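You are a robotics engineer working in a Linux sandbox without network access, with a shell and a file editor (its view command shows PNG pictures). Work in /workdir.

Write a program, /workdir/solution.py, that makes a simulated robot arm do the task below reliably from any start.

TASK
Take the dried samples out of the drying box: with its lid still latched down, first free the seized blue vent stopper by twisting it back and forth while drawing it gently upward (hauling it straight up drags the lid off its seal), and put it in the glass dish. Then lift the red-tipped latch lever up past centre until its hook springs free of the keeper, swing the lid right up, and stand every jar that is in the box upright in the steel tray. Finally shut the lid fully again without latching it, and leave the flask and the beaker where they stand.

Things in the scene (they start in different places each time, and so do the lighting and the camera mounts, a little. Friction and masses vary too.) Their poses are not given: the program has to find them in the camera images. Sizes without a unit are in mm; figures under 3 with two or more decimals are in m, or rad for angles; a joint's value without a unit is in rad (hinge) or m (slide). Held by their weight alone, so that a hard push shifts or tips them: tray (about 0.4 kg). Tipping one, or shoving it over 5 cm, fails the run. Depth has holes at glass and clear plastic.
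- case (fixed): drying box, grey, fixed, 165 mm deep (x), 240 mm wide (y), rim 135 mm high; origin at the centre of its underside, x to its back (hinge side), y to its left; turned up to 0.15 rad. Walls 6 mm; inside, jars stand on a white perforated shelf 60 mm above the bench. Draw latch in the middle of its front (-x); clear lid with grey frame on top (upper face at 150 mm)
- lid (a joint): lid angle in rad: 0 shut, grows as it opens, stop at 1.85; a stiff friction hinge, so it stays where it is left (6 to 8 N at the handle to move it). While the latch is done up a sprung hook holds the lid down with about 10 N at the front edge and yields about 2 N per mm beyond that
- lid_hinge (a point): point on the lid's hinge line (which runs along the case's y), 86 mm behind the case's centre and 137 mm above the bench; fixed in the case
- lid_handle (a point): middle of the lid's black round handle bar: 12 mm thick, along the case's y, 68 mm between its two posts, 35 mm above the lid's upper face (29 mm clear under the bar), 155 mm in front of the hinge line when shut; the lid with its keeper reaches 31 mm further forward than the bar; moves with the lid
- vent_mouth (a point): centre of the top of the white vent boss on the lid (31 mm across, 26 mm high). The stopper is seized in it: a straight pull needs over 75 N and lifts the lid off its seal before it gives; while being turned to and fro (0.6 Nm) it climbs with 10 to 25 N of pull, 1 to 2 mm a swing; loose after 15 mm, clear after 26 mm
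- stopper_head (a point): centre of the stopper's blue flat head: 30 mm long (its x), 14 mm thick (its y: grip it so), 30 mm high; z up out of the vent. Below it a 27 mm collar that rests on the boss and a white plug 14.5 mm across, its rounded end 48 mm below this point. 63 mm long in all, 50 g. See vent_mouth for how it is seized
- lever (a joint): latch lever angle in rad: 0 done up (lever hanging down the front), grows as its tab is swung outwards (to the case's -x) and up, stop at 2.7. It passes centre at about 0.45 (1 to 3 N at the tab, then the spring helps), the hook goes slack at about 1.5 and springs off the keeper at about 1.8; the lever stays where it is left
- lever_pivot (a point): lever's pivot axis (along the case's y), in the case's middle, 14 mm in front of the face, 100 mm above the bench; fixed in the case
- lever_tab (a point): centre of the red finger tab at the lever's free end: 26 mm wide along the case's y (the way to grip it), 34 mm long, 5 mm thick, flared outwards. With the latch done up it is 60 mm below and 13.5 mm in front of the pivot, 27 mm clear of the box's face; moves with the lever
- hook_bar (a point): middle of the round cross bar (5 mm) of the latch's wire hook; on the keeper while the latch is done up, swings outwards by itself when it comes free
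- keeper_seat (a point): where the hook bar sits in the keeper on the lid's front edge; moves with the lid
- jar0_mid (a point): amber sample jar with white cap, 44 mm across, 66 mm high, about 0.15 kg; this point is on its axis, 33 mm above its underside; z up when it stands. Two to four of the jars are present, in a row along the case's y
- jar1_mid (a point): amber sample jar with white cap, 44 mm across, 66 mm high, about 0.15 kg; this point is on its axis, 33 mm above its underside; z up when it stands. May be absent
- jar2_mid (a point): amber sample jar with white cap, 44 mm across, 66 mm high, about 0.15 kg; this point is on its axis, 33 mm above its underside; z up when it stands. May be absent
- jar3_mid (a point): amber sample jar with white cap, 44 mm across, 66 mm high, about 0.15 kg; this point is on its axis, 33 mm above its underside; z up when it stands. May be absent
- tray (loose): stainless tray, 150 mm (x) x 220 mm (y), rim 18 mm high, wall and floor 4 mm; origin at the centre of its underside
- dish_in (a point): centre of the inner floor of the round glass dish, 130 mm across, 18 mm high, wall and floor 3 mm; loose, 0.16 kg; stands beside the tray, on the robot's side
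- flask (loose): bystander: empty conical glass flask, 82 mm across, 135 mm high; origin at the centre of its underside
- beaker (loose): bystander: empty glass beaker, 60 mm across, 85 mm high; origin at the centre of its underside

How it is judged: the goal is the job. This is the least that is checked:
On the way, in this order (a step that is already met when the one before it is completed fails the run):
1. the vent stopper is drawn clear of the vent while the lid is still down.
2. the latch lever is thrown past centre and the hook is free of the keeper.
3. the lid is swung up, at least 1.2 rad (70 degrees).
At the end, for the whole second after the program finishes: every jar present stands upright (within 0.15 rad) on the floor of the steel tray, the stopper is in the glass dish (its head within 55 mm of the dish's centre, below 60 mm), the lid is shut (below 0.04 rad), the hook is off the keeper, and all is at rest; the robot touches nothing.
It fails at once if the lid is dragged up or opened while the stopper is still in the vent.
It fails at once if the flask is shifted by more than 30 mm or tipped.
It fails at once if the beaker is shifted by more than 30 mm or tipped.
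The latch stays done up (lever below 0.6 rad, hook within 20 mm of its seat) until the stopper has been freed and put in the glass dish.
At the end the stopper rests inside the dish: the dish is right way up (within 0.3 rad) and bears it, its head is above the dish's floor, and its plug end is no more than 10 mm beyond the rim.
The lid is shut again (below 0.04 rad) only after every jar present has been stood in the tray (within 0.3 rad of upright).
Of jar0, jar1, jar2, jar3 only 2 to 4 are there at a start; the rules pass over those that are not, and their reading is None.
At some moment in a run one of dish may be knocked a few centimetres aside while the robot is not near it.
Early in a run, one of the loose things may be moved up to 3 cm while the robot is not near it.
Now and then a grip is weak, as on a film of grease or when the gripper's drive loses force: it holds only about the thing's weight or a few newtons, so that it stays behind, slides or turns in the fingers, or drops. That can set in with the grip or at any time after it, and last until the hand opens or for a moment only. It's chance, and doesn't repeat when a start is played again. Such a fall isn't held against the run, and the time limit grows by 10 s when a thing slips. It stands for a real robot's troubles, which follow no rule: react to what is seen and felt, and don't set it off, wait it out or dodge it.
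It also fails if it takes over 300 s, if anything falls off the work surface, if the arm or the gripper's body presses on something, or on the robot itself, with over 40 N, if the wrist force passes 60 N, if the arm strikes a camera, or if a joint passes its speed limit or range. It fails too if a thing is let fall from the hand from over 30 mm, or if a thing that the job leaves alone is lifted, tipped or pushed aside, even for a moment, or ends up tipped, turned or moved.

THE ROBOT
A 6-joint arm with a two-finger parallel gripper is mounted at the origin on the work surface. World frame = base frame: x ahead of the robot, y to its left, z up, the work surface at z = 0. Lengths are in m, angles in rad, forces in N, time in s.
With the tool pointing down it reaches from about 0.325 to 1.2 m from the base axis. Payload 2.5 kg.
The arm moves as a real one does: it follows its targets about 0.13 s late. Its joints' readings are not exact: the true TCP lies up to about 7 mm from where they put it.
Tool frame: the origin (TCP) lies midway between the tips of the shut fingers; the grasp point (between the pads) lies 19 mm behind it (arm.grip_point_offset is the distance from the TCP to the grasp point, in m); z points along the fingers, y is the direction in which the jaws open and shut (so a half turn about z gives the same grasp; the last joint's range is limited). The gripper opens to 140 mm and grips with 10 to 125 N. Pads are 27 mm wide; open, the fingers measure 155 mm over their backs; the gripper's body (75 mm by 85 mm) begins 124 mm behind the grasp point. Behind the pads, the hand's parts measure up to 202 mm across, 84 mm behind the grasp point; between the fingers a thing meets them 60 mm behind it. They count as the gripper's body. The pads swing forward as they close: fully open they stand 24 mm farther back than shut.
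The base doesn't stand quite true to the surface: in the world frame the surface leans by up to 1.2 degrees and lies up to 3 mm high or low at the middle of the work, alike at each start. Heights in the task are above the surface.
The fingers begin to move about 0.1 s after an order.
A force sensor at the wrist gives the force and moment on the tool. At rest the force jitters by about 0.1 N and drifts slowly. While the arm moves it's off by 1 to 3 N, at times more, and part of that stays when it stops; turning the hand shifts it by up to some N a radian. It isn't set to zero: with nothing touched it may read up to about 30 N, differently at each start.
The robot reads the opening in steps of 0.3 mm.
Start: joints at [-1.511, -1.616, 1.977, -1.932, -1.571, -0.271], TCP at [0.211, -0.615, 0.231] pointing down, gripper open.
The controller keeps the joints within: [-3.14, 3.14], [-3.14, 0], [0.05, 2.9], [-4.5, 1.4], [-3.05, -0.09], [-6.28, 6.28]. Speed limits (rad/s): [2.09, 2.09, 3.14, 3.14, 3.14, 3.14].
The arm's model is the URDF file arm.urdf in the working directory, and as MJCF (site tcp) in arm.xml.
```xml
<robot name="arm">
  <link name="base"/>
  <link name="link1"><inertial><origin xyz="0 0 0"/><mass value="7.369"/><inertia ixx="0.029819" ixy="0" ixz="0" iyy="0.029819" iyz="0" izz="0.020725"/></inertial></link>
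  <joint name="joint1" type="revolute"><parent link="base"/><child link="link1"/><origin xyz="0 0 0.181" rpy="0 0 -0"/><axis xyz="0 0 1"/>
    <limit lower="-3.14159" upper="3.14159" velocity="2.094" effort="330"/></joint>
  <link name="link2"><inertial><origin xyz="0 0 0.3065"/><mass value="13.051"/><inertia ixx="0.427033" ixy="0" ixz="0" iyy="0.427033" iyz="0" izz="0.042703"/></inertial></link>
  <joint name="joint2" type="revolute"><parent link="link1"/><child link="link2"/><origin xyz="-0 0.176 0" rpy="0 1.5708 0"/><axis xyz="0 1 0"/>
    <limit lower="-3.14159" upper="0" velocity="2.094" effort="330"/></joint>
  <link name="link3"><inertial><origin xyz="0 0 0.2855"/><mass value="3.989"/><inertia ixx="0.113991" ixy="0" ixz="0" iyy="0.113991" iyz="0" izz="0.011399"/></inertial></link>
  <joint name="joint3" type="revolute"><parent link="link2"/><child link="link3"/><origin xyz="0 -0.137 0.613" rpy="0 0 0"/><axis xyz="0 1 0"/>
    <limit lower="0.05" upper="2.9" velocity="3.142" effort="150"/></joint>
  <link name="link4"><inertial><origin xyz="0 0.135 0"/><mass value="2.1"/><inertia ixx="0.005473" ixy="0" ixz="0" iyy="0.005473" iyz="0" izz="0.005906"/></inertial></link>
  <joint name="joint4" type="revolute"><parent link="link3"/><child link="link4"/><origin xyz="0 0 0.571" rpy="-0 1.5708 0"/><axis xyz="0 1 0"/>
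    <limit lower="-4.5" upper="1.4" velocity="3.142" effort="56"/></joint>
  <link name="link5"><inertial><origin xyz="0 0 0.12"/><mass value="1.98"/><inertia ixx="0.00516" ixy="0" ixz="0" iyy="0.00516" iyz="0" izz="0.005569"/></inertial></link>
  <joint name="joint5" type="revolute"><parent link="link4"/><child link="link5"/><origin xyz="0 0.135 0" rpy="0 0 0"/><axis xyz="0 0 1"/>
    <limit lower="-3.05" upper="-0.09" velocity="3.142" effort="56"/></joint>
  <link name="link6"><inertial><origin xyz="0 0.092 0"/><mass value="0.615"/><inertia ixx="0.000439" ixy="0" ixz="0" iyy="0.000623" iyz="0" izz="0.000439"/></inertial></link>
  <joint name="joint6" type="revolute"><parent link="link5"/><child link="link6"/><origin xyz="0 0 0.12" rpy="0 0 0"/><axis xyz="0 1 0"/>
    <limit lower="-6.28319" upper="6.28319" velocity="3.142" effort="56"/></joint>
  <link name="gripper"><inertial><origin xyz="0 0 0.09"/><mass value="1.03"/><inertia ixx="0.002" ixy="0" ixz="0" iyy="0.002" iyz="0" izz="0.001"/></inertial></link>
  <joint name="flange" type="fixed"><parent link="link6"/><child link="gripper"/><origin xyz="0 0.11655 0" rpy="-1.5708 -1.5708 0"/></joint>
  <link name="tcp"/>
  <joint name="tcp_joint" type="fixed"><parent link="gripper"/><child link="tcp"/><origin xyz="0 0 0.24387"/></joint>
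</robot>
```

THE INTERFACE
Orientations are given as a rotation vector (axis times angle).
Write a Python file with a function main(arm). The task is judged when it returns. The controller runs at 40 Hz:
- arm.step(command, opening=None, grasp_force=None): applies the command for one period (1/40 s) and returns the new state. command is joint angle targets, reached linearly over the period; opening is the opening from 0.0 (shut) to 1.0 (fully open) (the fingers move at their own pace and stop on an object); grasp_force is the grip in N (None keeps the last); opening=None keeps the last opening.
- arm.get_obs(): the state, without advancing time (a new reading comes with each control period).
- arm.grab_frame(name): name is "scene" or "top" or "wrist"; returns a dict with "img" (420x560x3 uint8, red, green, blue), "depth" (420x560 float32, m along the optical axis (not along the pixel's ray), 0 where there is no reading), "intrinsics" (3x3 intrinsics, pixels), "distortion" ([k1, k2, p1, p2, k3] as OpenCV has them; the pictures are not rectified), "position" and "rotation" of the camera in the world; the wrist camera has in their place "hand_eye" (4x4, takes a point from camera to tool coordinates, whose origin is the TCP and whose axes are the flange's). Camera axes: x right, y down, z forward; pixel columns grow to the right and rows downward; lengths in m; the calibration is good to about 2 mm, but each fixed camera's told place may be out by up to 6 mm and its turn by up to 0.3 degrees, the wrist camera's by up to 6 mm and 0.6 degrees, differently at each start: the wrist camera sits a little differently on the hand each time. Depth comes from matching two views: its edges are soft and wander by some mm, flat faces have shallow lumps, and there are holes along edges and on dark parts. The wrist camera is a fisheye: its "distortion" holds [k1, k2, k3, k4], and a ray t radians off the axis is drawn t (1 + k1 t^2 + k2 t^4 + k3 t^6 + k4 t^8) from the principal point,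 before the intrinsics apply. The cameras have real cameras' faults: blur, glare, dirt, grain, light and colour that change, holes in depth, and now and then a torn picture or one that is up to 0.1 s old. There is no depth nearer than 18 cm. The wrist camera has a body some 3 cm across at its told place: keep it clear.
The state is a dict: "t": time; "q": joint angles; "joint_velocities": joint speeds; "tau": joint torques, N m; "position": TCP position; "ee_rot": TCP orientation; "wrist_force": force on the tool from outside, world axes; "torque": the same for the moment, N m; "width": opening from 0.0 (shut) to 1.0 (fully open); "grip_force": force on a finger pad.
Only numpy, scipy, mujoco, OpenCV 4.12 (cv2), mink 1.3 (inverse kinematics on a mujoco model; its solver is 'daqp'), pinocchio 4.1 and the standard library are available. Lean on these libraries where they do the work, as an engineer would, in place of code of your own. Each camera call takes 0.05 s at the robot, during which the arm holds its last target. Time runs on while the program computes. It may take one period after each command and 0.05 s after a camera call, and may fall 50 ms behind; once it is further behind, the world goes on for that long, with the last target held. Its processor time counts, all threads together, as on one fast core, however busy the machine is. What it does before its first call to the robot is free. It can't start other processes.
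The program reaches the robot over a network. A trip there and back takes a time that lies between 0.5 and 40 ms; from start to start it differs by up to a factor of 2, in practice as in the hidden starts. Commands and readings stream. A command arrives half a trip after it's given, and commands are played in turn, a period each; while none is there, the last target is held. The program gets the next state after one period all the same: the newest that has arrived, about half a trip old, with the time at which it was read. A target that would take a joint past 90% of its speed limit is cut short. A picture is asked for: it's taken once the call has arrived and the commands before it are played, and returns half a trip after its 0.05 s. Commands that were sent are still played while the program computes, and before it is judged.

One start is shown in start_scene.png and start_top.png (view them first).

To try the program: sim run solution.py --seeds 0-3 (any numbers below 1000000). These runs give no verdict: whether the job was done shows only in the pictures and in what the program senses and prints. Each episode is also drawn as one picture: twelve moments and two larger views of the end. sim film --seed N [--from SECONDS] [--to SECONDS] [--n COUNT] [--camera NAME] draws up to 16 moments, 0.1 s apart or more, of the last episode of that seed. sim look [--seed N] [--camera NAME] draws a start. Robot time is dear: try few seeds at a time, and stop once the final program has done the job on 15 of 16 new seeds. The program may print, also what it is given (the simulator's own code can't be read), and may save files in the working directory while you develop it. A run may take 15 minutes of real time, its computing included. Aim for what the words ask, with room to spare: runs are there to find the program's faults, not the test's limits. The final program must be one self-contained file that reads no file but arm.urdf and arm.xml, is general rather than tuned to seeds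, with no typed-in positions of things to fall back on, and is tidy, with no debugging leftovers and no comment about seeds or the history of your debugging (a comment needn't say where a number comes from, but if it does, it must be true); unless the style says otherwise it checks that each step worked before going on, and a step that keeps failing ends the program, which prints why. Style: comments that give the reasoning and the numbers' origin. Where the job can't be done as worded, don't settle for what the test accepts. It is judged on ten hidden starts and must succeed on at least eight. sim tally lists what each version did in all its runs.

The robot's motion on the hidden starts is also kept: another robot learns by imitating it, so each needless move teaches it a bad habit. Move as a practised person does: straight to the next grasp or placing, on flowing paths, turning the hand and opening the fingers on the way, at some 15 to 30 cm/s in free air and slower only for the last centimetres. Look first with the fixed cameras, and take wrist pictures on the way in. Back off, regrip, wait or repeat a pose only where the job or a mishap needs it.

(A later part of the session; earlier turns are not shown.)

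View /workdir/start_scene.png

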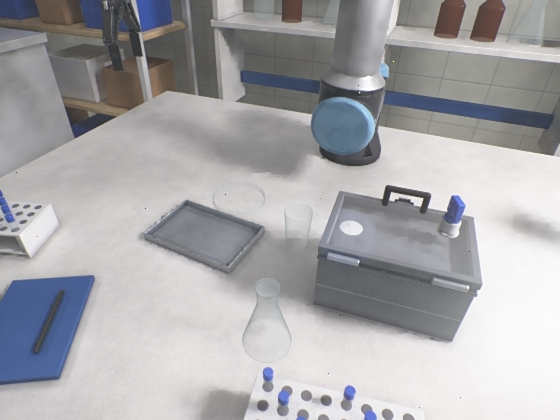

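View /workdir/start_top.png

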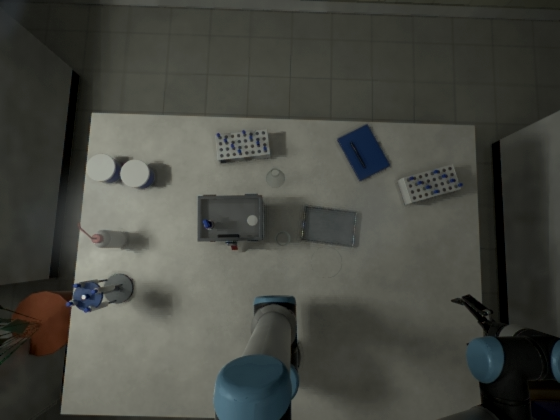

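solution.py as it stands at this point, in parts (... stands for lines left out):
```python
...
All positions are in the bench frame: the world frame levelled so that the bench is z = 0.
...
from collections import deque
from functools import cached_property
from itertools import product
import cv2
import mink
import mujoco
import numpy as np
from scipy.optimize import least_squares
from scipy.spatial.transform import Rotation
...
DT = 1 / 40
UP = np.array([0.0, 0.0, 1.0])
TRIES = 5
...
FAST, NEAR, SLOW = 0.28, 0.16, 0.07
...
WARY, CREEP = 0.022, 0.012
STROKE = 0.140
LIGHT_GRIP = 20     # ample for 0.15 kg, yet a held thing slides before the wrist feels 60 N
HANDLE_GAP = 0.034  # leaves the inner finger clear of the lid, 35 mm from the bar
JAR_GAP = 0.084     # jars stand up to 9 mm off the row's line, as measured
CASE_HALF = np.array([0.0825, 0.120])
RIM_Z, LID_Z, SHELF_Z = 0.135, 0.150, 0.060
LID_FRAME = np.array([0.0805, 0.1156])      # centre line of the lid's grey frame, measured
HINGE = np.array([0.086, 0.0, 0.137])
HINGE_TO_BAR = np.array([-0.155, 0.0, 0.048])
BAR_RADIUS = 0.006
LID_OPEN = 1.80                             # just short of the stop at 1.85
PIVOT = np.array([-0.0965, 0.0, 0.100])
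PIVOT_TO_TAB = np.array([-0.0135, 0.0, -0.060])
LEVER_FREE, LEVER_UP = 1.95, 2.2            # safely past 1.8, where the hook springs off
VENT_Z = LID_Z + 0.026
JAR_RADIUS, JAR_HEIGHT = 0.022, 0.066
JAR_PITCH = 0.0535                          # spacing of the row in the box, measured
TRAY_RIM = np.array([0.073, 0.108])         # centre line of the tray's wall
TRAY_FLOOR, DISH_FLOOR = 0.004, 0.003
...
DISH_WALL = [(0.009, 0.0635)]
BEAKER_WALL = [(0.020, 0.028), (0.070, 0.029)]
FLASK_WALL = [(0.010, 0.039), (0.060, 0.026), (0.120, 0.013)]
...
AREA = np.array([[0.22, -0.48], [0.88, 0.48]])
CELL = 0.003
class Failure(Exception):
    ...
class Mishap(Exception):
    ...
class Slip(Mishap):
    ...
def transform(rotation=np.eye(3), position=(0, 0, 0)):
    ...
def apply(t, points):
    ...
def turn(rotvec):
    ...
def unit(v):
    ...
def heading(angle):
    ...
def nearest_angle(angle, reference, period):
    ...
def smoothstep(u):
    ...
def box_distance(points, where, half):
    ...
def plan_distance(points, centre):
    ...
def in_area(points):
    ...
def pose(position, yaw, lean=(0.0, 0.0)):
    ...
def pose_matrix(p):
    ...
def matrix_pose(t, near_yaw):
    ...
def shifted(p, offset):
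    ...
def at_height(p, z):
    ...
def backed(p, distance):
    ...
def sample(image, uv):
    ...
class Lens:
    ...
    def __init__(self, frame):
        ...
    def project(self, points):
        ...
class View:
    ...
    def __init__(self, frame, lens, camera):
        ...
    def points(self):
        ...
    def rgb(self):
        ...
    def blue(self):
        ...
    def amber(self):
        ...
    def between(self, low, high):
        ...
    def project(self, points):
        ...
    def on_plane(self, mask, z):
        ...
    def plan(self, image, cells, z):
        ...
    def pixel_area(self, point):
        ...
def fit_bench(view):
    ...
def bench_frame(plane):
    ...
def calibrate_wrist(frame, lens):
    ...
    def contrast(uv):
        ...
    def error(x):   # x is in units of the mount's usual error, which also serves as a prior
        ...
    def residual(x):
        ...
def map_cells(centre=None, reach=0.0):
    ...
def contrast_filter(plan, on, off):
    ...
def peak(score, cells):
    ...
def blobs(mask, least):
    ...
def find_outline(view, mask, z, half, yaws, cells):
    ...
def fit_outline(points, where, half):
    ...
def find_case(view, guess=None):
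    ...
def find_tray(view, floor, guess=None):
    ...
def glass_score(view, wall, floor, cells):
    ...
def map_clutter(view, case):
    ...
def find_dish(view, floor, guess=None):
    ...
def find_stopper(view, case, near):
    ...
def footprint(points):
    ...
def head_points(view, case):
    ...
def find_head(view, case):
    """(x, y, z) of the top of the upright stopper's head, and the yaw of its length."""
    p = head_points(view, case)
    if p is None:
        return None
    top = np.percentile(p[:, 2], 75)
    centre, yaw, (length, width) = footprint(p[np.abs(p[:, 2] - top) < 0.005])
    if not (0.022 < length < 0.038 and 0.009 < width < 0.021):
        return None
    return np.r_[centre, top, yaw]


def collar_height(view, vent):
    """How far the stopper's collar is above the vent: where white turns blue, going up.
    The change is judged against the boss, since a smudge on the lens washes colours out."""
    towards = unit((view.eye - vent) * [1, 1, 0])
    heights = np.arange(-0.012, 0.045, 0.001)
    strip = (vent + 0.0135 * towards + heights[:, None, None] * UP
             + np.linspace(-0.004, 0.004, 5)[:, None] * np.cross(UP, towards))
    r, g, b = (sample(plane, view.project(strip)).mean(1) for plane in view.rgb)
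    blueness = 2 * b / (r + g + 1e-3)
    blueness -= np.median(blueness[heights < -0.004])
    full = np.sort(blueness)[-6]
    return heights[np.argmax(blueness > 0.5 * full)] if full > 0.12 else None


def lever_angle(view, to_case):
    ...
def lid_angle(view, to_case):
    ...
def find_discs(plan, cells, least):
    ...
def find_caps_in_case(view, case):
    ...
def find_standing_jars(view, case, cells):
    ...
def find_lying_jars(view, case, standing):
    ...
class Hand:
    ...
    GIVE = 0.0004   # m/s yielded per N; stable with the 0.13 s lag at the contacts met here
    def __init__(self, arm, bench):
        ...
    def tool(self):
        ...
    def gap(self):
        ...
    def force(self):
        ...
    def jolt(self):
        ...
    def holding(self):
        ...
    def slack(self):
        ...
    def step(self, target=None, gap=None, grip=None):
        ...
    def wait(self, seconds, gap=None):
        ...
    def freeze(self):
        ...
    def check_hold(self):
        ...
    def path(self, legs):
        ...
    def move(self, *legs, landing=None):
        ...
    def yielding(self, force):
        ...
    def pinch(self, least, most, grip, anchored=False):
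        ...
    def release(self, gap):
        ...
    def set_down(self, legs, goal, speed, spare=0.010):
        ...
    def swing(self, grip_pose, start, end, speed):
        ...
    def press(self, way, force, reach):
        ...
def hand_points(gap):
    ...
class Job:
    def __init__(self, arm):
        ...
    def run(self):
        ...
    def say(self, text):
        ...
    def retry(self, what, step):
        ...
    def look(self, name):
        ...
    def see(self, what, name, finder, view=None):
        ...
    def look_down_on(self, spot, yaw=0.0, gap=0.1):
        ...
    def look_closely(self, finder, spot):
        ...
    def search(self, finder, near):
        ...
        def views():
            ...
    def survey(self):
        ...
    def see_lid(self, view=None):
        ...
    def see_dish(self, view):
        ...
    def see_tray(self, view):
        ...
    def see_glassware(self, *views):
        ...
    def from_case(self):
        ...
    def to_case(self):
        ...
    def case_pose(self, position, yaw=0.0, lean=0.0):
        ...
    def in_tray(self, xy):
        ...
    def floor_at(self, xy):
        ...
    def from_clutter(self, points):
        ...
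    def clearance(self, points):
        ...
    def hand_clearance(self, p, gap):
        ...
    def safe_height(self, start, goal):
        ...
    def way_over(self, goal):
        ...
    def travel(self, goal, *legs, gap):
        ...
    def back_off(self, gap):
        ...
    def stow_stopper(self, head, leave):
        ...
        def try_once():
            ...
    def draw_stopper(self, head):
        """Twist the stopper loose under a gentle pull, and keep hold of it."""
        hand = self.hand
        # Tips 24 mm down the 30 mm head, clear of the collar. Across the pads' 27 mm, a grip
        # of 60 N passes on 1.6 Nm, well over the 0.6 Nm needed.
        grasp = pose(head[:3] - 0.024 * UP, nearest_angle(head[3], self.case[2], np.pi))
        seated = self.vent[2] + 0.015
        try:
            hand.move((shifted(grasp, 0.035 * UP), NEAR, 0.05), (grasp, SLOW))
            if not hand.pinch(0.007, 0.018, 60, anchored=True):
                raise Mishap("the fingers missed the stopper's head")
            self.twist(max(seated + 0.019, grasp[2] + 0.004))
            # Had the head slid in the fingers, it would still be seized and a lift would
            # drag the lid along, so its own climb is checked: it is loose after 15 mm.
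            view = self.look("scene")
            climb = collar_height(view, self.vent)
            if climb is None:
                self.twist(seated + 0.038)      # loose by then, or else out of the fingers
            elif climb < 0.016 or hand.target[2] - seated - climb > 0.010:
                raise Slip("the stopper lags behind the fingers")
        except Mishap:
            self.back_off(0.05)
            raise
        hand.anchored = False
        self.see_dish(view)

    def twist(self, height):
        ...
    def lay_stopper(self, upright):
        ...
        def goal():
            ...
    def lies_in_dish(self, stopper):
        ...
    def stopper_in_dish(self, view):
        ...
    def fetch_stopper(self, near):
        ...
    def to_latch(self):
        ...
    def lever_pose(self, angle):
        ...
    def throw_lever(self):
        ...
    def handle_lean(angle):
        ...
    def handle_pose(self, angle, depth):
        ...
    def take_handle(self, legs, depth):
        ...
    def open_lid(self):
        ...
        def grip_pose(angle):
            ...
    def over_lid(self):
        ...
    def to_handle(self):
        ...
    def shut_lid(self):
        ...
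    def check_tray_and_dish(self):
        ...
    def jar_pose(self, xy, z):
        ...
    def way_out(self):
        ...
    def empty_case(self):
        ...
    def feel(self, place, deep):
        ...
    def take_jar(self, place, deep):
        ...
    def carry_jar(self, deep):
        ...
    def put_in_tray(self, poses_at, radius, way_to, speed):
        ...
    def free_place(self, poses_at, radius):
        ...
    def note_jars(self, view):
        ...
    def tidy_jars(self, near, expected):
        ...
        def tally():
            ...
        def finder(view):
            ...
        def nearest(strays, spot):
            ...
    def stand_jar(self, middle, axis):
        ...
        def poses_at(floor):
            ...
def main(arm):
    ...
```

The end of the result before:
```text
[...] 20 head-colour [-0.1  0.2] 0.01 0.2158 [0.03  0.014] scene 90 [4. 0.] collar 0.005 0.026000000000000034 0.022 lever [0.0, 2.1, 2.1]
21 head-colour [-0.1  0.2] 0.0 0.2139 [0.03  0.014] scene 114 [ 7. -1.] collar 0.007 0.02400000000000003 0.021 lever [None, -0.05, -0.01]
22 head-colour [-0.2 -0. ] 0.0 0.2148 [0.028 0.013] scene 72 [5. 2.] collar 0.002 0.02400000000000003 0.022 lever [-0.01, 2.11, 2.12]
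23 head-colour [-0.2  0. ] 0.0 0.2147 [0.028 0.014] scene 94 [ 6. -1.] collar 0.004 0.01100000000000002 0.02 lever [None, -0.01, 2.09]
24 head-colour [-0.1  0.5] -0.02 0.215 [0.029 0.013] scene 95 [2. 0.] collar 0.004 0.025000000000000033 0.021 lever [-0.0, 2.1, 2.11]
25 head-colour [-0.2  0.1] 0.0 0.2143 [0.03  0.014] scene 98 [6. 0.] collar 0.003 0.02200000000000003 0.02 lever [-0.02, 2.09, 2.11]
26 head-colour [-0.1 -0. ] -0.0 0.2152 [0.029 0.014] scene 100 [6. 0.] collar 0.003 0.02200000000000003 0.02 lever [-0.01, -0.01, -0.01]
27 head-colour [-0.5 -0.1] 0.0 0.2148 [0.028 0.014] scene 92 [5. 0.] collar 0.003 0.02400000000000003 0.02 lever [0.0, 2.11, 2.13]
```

```bash
cd /workdir; python - <<'E'
s=open('solution.py').read()
def sub(a,b):
    global s
    assert a in s,a; s=s.replace(a,b)
sub("    return heights[np.argmax(blueness > 0.5 * full)] if full > 0.12 else None","    # Half the full blue is reached 3 mm above the collar's lower edge, as measured when seated.\n    return heights[np.argmax(blueness > 0.5 * full)] - 0.003 if full > 0.12 else None")
sub("seated + 0.019","seated + 0.021")
sub("climb < 0.016 or hand.target[2] - seated - climb > 0.010","climb < 0.017 or hand.target[2] - seated - climb > 0.008")
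sub("0.022 < length","0.020 < length")
open('solution.py','w').write(s)
E
wc -l solution.py; awk 'length>100' solution.py | wc -l; sed -n '/^class Hand/,$p' solution.py
```

```text
1479 solution.py
12
class Hand:
    """Smooth Cartesian motion of the gripper, with the wrist force as its sense of touch."""

    GIVE = 0.0004   # m/s yielded per N; stable with the 0.13 s lag at the contacts met here

    def __init__(self, arm, bench):
        self.arm, self.bench = arm, bench
        model = mujoco.MjModel.from_xml_path("arm.xml")
        self.joints = mink.Configuration(model)
        self.task = mink.FrameTask("tcp", "site", position_cost=1.0, orientation_cost=0.3)
        self.limits = [mink.ConfigurationLimit(model)]
        self.obs = arm.get_obs()
        self.joints.update(self.obs["q"])
        self.target = matrix_pose(self.tool(), 0.0)
        self.velocity = np.zeros(6)
        self.forces = deque([self.obs["wrist_force"]], maxlen=12)
        self.zero = self.obs["wrist_force"]
        self.least_gap = None       # while a thing is held: the gap below which it is gone
        self.anchored = False       # whether it stays where it is if let go
        self.grip = 0.0
        self.pad_forces = deque([0.0], maxlen=3)

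    def tool(self):
        return np.linalg.inv(self.bench) @ transform(turn(self.obs["ee_rot"]), self.obs["position"])

    @property
    def gap(self):
        return self.obs["width"] * STROKE

    @property
    def force(self):
        return self.obs["wrist_force"] - self.zero

    @property
    def jolt(self):
        """Change of force over the last 0.3 s, which the sensor's slow errors stay out of."""
        return self.forces[-1] - self.forces[0]

    @property
    def holding(self):
        return self.least_gap is not None and self.gap > self.least_gap

    @property
    def slack(self):
        return max(self.pad_forces) < 0.4 * self.grip

    def step(self, target=None, gap=None, grip=None):
        target = self.target if target is None else np.array(target)
        self.velocity, self.target = (target - self.target) / DT, target
        self.task.set_target(mink.SE3.from_matrix(self.bench @ pose_matrix(target)))
        for _ in range(2):
            v = mink.solve_ik(self.joints, [self.task], DT, "daqp", damping=1e-6, limits=self.limits)
            self.joints.integrate_inplace(v, DT)
        self.obs = self.arm.step(self.joints.q, None if gap is None else gap / STROKE, grip)
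        self.forces.append(self.obs["wrist_force"])
        self.pad_forces.append(self.obs["grip_force"])

    def wait(self, seconds, gap=None):
        for _ in range(round(seconds / DT)):
            self.step(gap=gap)

    def freeze(self):
        """Stay where the hand is now, instead of running on to the target that it trails."""
        self.step(matrix_pose(self.tool(), self.target[3]))

    def check_hold(self):
        """Brake and give up if the thing is gone. A grip that goes slack on an anchored thing
        counts too, since that can safely be let go and taken afresh."""
        if self.least_gap is None or (self.holding and not (self.anchored and self.slack)):
            return
        why = "the grip went slack" if self.holding else "it slipped out of the fingers"
        self.least_gap = None
        for _ in range(8):
            self.step(self.target + 0.75 * self.velocity * DT)
        raise Slip(why)

    def path(self, legs):
        """(target, leg) for each period. A 0.45 s window rounds the corners and the ends."""
        knots, times = [self.target], [0.0]
        for goal, speed, *_ in legs:
            d = goal - knots[-1]
            times.append(times[-1] + max(np.linalg.norm(d[:3]) / speed, abs(d[3]) / 1.8,
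                                         np.linalg.norm(d[4:]) / 0.9, 1e-3))
            knots.append(goal)
        window = np.hanning(20)[1:-1] / np.hanning(20).sum()
        t = np.arange(2 - len(window), np.ceil(times[-1] / DT) + len(window)) * DT
        targets = [np.convolve(np.interp(t, times, k), window, "valid") for k in np.transpose(knots)]
        current = np.searchsorted(times[1:-1], np.convolve(t, window, "valid"))
        return zip(np.transpose(targets), (legs[i] for i in current))

    def move(self, *legs, landing=None):
        """Follow legs of (pose, speed) or (pose, speed, finger gap), stopping if blocked.

        With a `landing` height, a push from beneath near it ends the move. A thing that has
        slid in the fingers lands early, but up there only a firm push is believed, since the
        sensor is out by 3 N or more while the arm brakes.
        """
        for tick, (target, leg) in enumerate(self.path(legs)):
            self.step(target, leg[2] if len(leg) > 2 else None)
            self.check_hold()
            if tick < self.forces.maxlen:       # the jolt still holds what came before the move
                continue
            above = np.inf if landing is None else self.tool()[2, 3] - landing
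            if self.velocity[2] < 0 and above < 0.036 and self.jolt[2] > (4 if above < 0.008 else 9):
                self.freeze()
                return
            if np.linalg.norm(self.jolt) > 14:
                away = 0.001 * unit(self.jolt)
                self.step(shifted(matrix_pose(self.tool(), target[3]), away))
                raise Mishap("the hand met something in its way")

    def yielding(self, force):
        return np.clip(self.GIVE * force, -0.012, 0.012) * DT

    def pinch(self, least, most, grip, anchored=False):
        """Close on a thing between two widths; False if the fingers find nothing like it.

        They close with the least force there is. On an anchored thing the hand then slides
        sideways until both pads bear alike, and only after that do they squeeze.
        """
        self.zero, self.anchored, self.grip = self.obs["wrist_force"], anchored, grip
        jaws = pose_matrix(self.target)[:3, 1]
        for _ in range(48):
            give = self.yielding(jaws * (self.force @ jaws)) if anchored else 0
            # Aiming just below the least width tells an empty pinch without shutting fully.
            self.step(shifted(self.target, give), least - 0.004, 10)
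            if self.gap < least:
                return False
            if self.obs["grip_force"] > 3 and (not anchored or abs(self.force @ jaws) < 6):
                break
        for _ in range(4):
            self.step(gap=0, grip=grip)
        if self.gap < most:
            self.least_gap = max(least, self.gap - 0.008)
        return self.holding

    def release(self, gap):
        self.least_gap = None
        for _ in range(20):
            self.step(gap=gap)
            if self.gap > gap - 0.008:
                break

    def set_down(self, legs, goal, speed, spare=0.010):
        """Carry a thing along the legs and lower it at the goal until it lands."""
        self.move(*legs, (shifted(goal, 0.025 * UP), NEAR), (shifted(goal, 0.0045 * UP), speed),
                  (shifted(goal, -spare * UP), CREEP), landing=goal[2])
        early = self.target[2] - goal[2]
        if early > 0.008:       # make sure of it before letting go from this height
            self.zero = self.forces[0]
            self.wait(0.15)
            self.press(-UP, 6, early + spare)

    def swing(self, grip_pose, start, end, speed):
        """Take a hinged part from one angle to another; grip_pose(angle) is the hand's pose.
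        The hand yields across its way, so small errors in the hinge's place do no harm."""
        give = np.zeros(3)
        for u in np.linspace(0, 1, round((0.4 + 1.3 * abs(end - start) / speed) / DT)):
            angle = start + (end - start) * smoothstep(u)
            target = grip_pose(angle)
            way = unit((grip_pose(angle + 0.01) - target)[:3])
            give += self.yielding(self.force - way * (self.force @ way))
            self.step(shifted(target, give))
            self.check_hold()
            if np.linalg.norm(self.force) > 35:
                self.freeze()
                raise Mishap("it resists too much")

    def press(self, way, force, reach):
        """Creep along a direction, yielding across it. True once that takes the given force."""
        for _ in range(round(reach / CREEP / DT)):
            along = self.force @ way
            if along < -force:
                self.freeze()
                return True
            self.step(shifted(self.target, CREEP * DT * way + self.yielding(self.force - along * way)))
        return False


def hand_points(gap):
    """Points on the outside of the hand, in the tool frame, for clearance checks.
    The fingertips are included all the way from this gap to a jar's width."""
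    pad, link = gap / 2 + 0.0075, gap / 2 + 0.031
    tips = np.linspace(min(gap / 2, JAR_RADIUS), pad, 6)
    points = list(product((-0.0135, 0, 0.0135), np.r_[tips, -tips], (0, -0.012, -0.025, -0.045)))
    for x, y, z in ((0.019, link, 0.065), (0.019, max(link, 0.065), 0.10), (0.04, 0.075, 0.143),
                    (0.045, 0.045, 0.19), (0.045, 0.045, 0.24), (0.06, 0.06, 0.3), (0.06, 0.06, 0.4)):
        points += product((-x, 0, x), np.linspace(-y, y, 5), [-z])
    return np.array(points + [(0.09, y, -0.223) for y in (0, 0.034)])       # the camera


# ---------------------------------------------------------------------------- the job

class Job:
    def __init__(self, arm):
        self.arm, self.hand = arm, None
        self.lenses, self.mounts = {}, {}
        self.case = self.tray = self.dish = self.vent = self.clutter = None
        self.side = 0               # +1 if the case is to the left of the tray, else -1
        self.lever = self.lid = 0.0
        self.glassware = []         # (xy, radius, height) of the flask and the beaker
        self.standing, self.lying = [], []      # jars outside the case
        self.jars_out = 0           # jars brought to the tray so far
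        self.jars_known = 0         # jars found so far
        self.case_in_doubt = False  # whether the fingers met something odd in the case

    def run(self):
        head = self.survey()
        self.stow_stopper(head, self.to_latch)
        self.retry("undo the latch", self.throw_lever)
        self.retry("open the lid", self.open_lid)
        self.empty_case()
        self.to_handle()
        self.check_tray_and_dish()
        self.retry("shut the lid", self.shut_lid)
        self.say(f"done: {self.jars_out} jars in the tray, stopper in the dish, lid shut")

    def say(self, text):
        print(f"{self.hand.obs['t']:.1f} s: {text}")

    def retry(self, what, step):
        for _ in range(TRIES):
            try:
                return step()
            except Mishap as mishap:
                self.say(f"trying to {what}: {mishap}")
        raise Failure(f"could not {what} in {TRIES} tries")

    # ------------------------------------------------------------------ looking

    def look(self, name):
        if name != "wrist":
            return View(self.arm.grab_frame(name), self.lenses[name], self.mounts[name])
        self.hand.wait(0.125)       # the arm trails its target, and a picture may be 0.1 s old
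        frame = self.arm.grab_frame(name)
        self.hand.obs = self.arm.get_obs()
        return View(frame, self.lenses[name], self.hand.tool() @ self.mounts[name])

    def see(self, what, name, finder, view=None):
        """Apply the finder to a picture, and to fresh ones if that was spoiled."""
        for _ in range(3):
            found = finder(view or self.look(name))
            if found is not None:
                return found
            view = None
        raise Mishap(f"the {name} camera does not show {what}")

    def look_down_on(self, spot, yaw=0.0, gap=0.1):
        """A wrist picture from straight above a spot; the camera is 70 mm off the fingers."""
        goal = pose(np.r_[spot[:2], 0] - 0.07 * heading(yaw), yaw)
        goal[:2] *= max(1.0, 0.34 / np.hypot(*goal[:2]))    # no nearer than the arm reaches
        self.travel(at_height(goal, self.safe_height(goal, goal)), gap=gap)
        return self.look("wrist")

    def look_closely(self, finder, spot):
        """(picture, finding) from above a spot, or from beside it if the lens is dirty there."""
        for aside in (0, 0.08, -0.08):
            view = self.look_down_on([spot[0], spot[1] + aside])
            found = finder(view)
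            if found is not None:
                return view, found
        raise Mishap("it is no longer where it was seen")

    def search(self, finder, near):
        """Look for a fallen thing with the fixed cameras, then from above with the wrist's."""
        def views():
            yield self.look("scene")
            yield self.look("top")
            yield self.look_down_on([near[0] - 0.12, near[1]])
            yield self.look_down_on(near, np.pi / 2)
            yield self.look_down_on(near, -np.pi / 2)

        return next((found for found in map(finder, views()) if found is not None), None)

    def survey(self):
        """Find everything with the fixed cameras, then go and look at the stopper's head."""
        planes, views = [], {}
        for name in ("top", "scene"):
            frame = self.arm.grab_frame(name)
            lens = self.lenses[name] = Lens(frame)
            told = transform(turn(frame["rotation"]), frame["position"])
            planes.append(fit_bench(View(frame, lens, told)))
            self.mounts[name] = np.linalg.inv(bench_frame(planes[-1])) @ told
            views[name] = View(frame, lens, self.mounts[name])
        self.hand = Hand(self.arm, bench_frame(np.mean(planes, axis=0)))
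        for _ in range(TRIES):
            frame = self.arm.grab_frame("wrist")
            self.lenses["wrist"] = Lens(frame)
            self.mounts["wrist"] = calibrate_wrist(frame, self.lenses["wrist"])
            if self.mounts["wrist"] is not None:
                break
        else:
            raise Failure("the wrist camera does not show the fingertips")
        scene = views["scene"]
        from_top = self.see("the case", "top", find_case, views["top"])
        from_scene = self.see("the case", "scene", lambda v: find_case(v, from_top), scene)
        self.case = np.r_[from_scene[:3], 0.0]
        self.tray = self.see("the tray", "scene", lambda v: find_tray(v, 0.0), scene)
        self.dish = self.see("the dish", "scene", lambda v: find_dish(v, 0.0), scene)
        self.clutter = map_clutter(views["top"], from_top)
        self.see_glassware(*views.values())
        self.side = np.sign(self.case[1] - self.tray[1])
        spot = self.see("the stopper", "scene", lambda v: head_points(v, self.case), scene).mean(0)

        # From above the stopper the wrist camera sees the whole lid. Its fit says where the
        # case is for the hand, and the fixed cameras are shifted to agree with it.
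        self.hand.move((pose([*spot[:2], 0.27], self.case[2]), FAST, 0.05))
        wrist = self.look("wrist")
        self.case = self.see("the lid", "wrist", lambda v: find_case(v, from_scene), wrist)
        for name, seen in (("top", from_top), ("scene", from_scene)):
            shift = np.r_[self.case[:2] - seen[:2], self.case[3]]
            self.mounts[name] = transform(position=shift) @ self.mounts[name]
< truncated lines 315-636 >
...     above = self.handle_pose(start, -0.04)
        legs = [(above, FAST, HANDLE_GAP)]
        if abs(hand.target[3] - above[3]) > 0.5:    # at the latch: rise past the hook, then turn
            legs.insert(0, (backed(hand.target, max(above[2] - hand.target[2] - 0.01, 0)), NEAR))
        try:
            offset = self.take_handle(legs, 0.021)
            hand.swing(grip_pose, start, LID_OPEN, speed=1.05)
            hand.release(HANDLE_GAP)
            view = self.look("scene")
            if self.see_lid(view) < LID_OPEN - 0.15:
                raise Slip("the lid lags behind the fingers")
        except Mishap:
            self.back_off(HANDLE_GAP)
            self.see_lid()
            raise
        self.see("the tray", "scene", self.see_tray, view)

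    def over_lid(self):
        """Just above and in front of the open lid's top edge, which is 0.32 high."""
        return self.case_pose([0.06, 0, 0.35], self.side * np.pi / 2, 0.2)

    def to_handle(self):
        self.hand.move(*self.way_out(), (self.over_lid(), FAST, HANDLE_GAP),
                       (self.handle_pose(self.lid, -0.06), FAST))

    def shut_lid(self):
        hand, start = self.hand, self.lid
        try:
            offset = self.take_handle([], 0.016)
            hand.swing(lambda angle: shifted(self.handle_pose(angle, 0.016), offset),
                       start, min(0.035, start), speed=1.05)
            # The last millimetres go by feel, until the rim resists more than the hinge's 8 N.
            way = self.handle_pose(0, 0)[:3] - self.handle_pose(0.01, 0)[:3]
            seated = hand.press(unit(way), 12, 0.016)
        finally:
            self.back_off(HANDLE_GAP)
            self.see_lid()
        if not seated or self.lid > 0.05:       # the camera alone is only good to about 0.03
            raise Mishap("the lid is not down on its rim")

    def check_tray_and_dish(self):
        """The lid is only shut once the rest is seen to be in order."""
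        view = self.look("scene")
        jars = find_standing_jars(view, self.case, map_cells(self.tray, 0.16))
        if sum(map(self.in_tray, jars)) < self.jars_out:
            self.tidy_jars(self.tray, self.jars_out)
            if self.jars_out < self.jars_known:
                raise Failure("a jar is missing from the tray")
            self.to_handle()
        if self.stopper_in_dish(view) is False:
            self.stow_stopper(None, self.to_handle)

    # ------------------------------------------------------------------ the jars

    def jar_pose(self, xy, z):
        """Jaws across the row, where there is room for the fingers."""
        return self.case_pose([*xy, z], self.side * np.pi / 2)

    def way_out(self):
        """Legs that take the hand from wherever it last worked to above the case."""
        here = self.hand.target
        inside, gate = apply(self.to_case, here[:3]), self.jar_pose([0, -self.side * 0.15], 0.175)
        if abs(here[3] - gate[3]) < 0.5 and np.linalg.norm(here[4:]) < 0.1 and abs(inside[0]) < 0.1:
            if abs(inside[1]) < CASE_HALF[1]:
                return [(at_height(here, max(here[2], self.case[3] + RIM_Z + 0.025)), FAST)]
            return [(shifted(here, 0.055 * UP), NEAR), (gate, FAST)]
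        return [(backed(here, 0.06), NEAR), *self.way_over(at_height(gate, 0.25))]

    def empty_case(self):
        """Take the jars out, nearest to the tray first so that none passes over another.

        The cameras show the inside of the case as a flat grey sheet level with the caps,
        which hides most jars although the fingers pass through it. So each of the row's
        four places is felt with a pinch, aimed at the cap where one shows.
        """
        hand = self.hand
        places = [np.array([0, self.side * JAR_PITCH * k]) for k in (-1.5, -0.5, 0.5, 1.5)]
        hand.move((backed(hand.target, 0.085), NEAR), (self.over_lid(), FAST),
                  (self.jar_pose(places[0], 0.175), FAST, JAR_GAP))
        for cap in find_caps_in_case(self.look("wrist"), self.case):
            cap = apply(self.to_case, np.r_[cap, 0])[:2]
            places = [cap if plan_distance(cap, p) < 0.025 else p for p in places]
        for place in places:
            self.take_jar(place, deep=False)
        # A jar that fell back in may lie anywhere: feel along the shelf, wider and closer.
        self.jars_known = max(self.jars_known, 2)       # there are never fewer
        for y in self.side * np.linspace(-0.085, 0.085, 7):
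            if self.case_in_doubt or self.jars_out < self.jars_known:
                self.take_jar((0, y), deep=True)
        if self.jars_out < self.jars_known:
            raise Failure("a jar can be neither seen on the bench nor felt in the case")

    def feel(self, place, deep):
        """Bring the open fingers to a place in the case and pinch. True if they hold a jar.

        The tips go half-way down a standing jar, or, if `deep`, below the axis of a lying one.
        The pads give, so a jar of 44 mm reads 42.
        """
        hand = self.hand
        z, gap, widths = (0.012, 0.11, (0.034, 0.08)) if deep else (0.032, JAR_GAP, (0.040, 0.047))
        grasp, above = self.jar_pose(place, SHELF_Z + z), self.jar_pose(place, RIM_Z + 0.025)
        wary = deep or self.jars_out < self.jars_known      # a fallen jar may be in the way
        try:
            if not wary and np.linalg.norm(hand.target[:3] - grasp[:3]) < 0.062:
                hand.release(gap)       # at an empty place next door: slide on along the row
                hand.move((grasp, NEAR))
            else:
                hand.move(*self.way_out(), (above, FAST, gap),
                          (self.jar_pose(place, SHELF_Z + JAR_HEIGHT + 0.004 * wary), NEAR),
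                          (grasp, WARY if wary else SLOW))
        except Mishap as mishap:
            self.say(f"reaching into the case: {mishap}")
            hand.move((shifted(hand.target, 0.06 * UP), NEAR))
            self.case_in_doubt = True
            return False
        held = hand.pinch(0.034, widths[1], LIGHT_GRIP)
        if held and hand.slack:         # better to take it afresh than to drop it on the way
            hand.release(gap)
            held = hand.pinch(0.034, widths[1], LIGHT_GRIP)
        if held and hand.gap > widths[0]:
            return True
        if hand.gap > 0.034:
            self.case_in_doubt = True
            hand.release(gap)
        return False

    def take_jar(self, place, deep):
        hand = self.hand
        if not self.feel(place, deep):
            return
        self.jars_known = max(self.jars_known + (not deep), self.jars_out + 1)
        for _ in range(TRIES):
            try:
                self.carry_jar(deep)
                break
            except Slip as slip:
                self.say(f"carrying a jar: {slip}")
            # Lost over the case, it has most likely stayed at its place or fallen back there.
            lost = hand.target
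            if not (box_distance(lost, self.case, CASE_HALF) < 0.03 and self.feel(place, deep)):
                self.tidy_jars(lost, self.jars_out + 1)
                return
        else:
            raise Failure(f"a jar slipped out of the fingers {TRIES} times")
        self.jars_out += 1
        if deep:                        # it was set down as it was found, perhaps on its side
            self.tidy_jars(hand.target, self.jars_out)

    def carry_jar(self, deep):
        """Lift the jar over the wall and set it down in the tray as it stood on the shelf."""
        here = self.hand.target
        hold = here[2] - self.case[3] - SHELF_Z
        # 38 mm over the rim, more than the jar can slide without leaving the fingers.
        wall = self.jar_pose([0.015, -self.side * (CASE_HALF[1] + 0.025)], RIM_Z + hold + 0.038)
        self.put_in_tray(
            lambda floor: [pose(floor + hold * UP, self.tray[2] + self.side * np.pi / 2)],
            0.04 if deep else JAR_RADIUS,
            lambda above: [(shifted(here, 0.015 * UP), SLOW), (at_height(here, wall[2]), FAST),
                           (wall, FAST), (above, FAST)],
            SLOW)

    def put_in_tray(self, poses_at, radius, way_to, speed):
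        """Set the held jar down at a free place. `poses_at` gives the hand poses that would
        do so at a point of the floor, and `way_to` the legs to a pose above that."""
        hand = self.hand
        for _ in range(TRIES):
            floor, goal = self.free_place(poses_at, radius)
            try:
                hand.set_down(way_to(shifted(goal, 0.095 * UP)), goal, speed)
            except Slip:
                raise
            except Mishap as mishap:
                self.say(f"setting a jar down: {mishap}")
                hand.move((shifted(hand.target, 0.04 * UP), NEAR))
                self.see_tray(self.look("scene"))
                self.standing.append(floor[:2])     # that place counts as taken
                way_to = self.way_over
            else:
                hand.release(hand.gap + 0.024)
                self.standing.append(floor[:2])
                return
        raise Failure("a jar cannot be set down in the tray")

    def free_place(self, poses_at, radius):
        """The first place in the tray, and hand pose there, with 7 mm of room; else the best.

        The first four places zigzag from the far end, 69 mm apart and 19 mm or more from the
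        walls. The others are for when a fallen jar has spoiled that order.
        """
        places = [(0.027 * (-1) ** k, self.side * 0.043 * (k - 1.5)) for k in range(4)]
        places += product((0, 0.036, -0.036), self.side * np.linspace(-0.072, 0.072, 9))
        from_tray = transform(turn(self.tray[2] * UP), [*self.tray[:2], self.case[3] + TRAY_FLOOR])
        best, most = None, JAR_RADIUS - radius
        for floor in apply(from_tray, np.c_[places, np.zeros(len(places))]):
            around = min([-box_distance(floor, self.tray, TRAY_RIM) - 0.002]
                         + [plan_distance(floor, xy) - JAR_RADIUS for xy in self.standing]
                         + [plan_distance(floor, middle) - 0.036 for middle, _ in self.lying]) - radius
            for p in poses_at(floor) if around > most else []:
                room = min(around, self.hand_clearance(p, 0.068))
                if room > 0.007:
                    return floor, p
                if room > most:
                    best, most = (floor, p), room
        if best is None:
            raise Failure("there is no room left in the tray")
        return best

    # ------------------------------------------------------------------ fallen jars

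    def note_jars(self, view):
        """Add the jars in a picture to those known; returns the strays as (middle, cap's way)."""
        seen = [xy for xy in find_standing_jars(view, self.case, map_cells())
                if self.from_clutter(xy) > 0.022]
        self.standing = seen + [xy for xy in self.standing
                                if all(plan_distance(xy, other) > 0.03 for other in seen)]
        self.lying = find_lying_jars(view, self.case, self.standing)
        return self.lying + [(xy, UP) for xy in seen if not self.in_tray(xy)]

    def tidy_jars(self, near, expected):
        """Stand every jar that is outside the case in the tray, hoping for `expected` there."""
        def tally():
            return sum(map(self.in_tray, self.standing))

        def finder(view):
            strays = self.note_jars(view)
            return [] if tally() >= expected else strays or None

        def nearest(strays, spot):
            return min(strays, key=lambda jar: plan_distance(jar[0], spot), default=None)

        for _ in range(2 * TRIES):
            try:
                self.back_off(max(self.hand.gap, 0.04))
                self.see_tray(self.look("scene"))
                self.standing = []
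                strays = self.search(finder, near)
                if not strays:
                    self.jars_out = tally()
                    return
                near = nearest(strays, near)[0]
                self.see_glassware()
                _, jar = self.look_closely(lambda v: nearest(self.note_jars(v), near), near)
                self.stand_jar(*jar)
            except Mishap as mishap:
                self.say(f"picking up a fallen jar: {mishap}")
        raise Failure("a fallen jar cannot be stood in the tray")

    def stand_jar(self, middle, axis):
        """Pick up a stray jar and stand it in the tray.

        A lying one is taken with the fingers slanting from its cap end, so that they slant
        as much the other way once it is upright. Where there is no room for that, it is
        taken as best it can be and laid in the tray, to be stood up from there.
        """
        hand, lying = self.hand, axis[2] < 0.5
        self.lying = [jar for jar in self.lying if plan_distance(jar[0], middle) > 0.001]
        self.standing = [xy for xy in self.standing if plan_distance(xy, middle) > 0.001]
        x = UP if lying else heading(0)
        jar = transform(np.column_stack([x, np.cross(axis, x), axis]),
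                        [*middle[:2], self.floor_at(middle) + (JAR_RADIUS if lying else JAR_HEIGHT / 2)])
        slants = (0.8, 0.95, 0.65, 1.3, 1.57, 1.9) if lying else (0, 0.4, 0.7)
        spins = (0, 0.25, -0.25) if lying else np.arange(12) * np.pi / 6
        best, most = None, 0.0
        for slant, spin, depth, flip in product(slants, spins, (0.006, -0.006), (0, np.pi)):
            # In the jar's frame: tips `depth` past its middle, at `slant` to its axis.
            grip = transform(turn(spin * UP) @ turn([0, slant, 0])) @ pose_matrix(pose(-depth * UP, flip))
            room = self.hand_clearance(matrix_pose(jar @ grip, 0), 0.07)
            if room > most and (depth > 0 or slant < 1):
                best, most = (slant, grip), room + 0.001
            if most > (0.008 if slant == slants[0] else 0.003):
                break
        if best is None:
            raise Failure("there is no room for the fingers around a fallen jar")
        slant, grip = best
        grasp = matrix_pose(jar @ grip, 0)
        self.travel(backed(grasp, 0.07), (backed(grasp, 0.045), SLOW), (grasp, WARY), gap=0.07)
        if not hand.pinch(0.034, 0.05, 2 * LIGHT_GRIP):
            raise Mishap("the fingers missed it")

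        def poses_at(floor):
            rest = (transform(position=JAR_HEIGHT / 2 * UP) if slant < 1
                    else transform(jar[:3, :3], JAR_RADIUS * UP))
            poses = [matrix_pose(transform(turn(spin * UP), floor) @ rest @ grip, 0)
                     for spin in np.arange(12) * np.pi / 6]
            return sorted(poses, key=lambda p: np.linalg.norm((p - grasp)[3:]))

        self.put_in_tray(poses_at, JAR_RADIUS if slant < 1 else 0.04, self.way_over, WARY)


def main(arm):
    try:
        Job(arm).run()
    except (Failure, Mishap) as reason:
        print(f"Stopped: {reason}")
```

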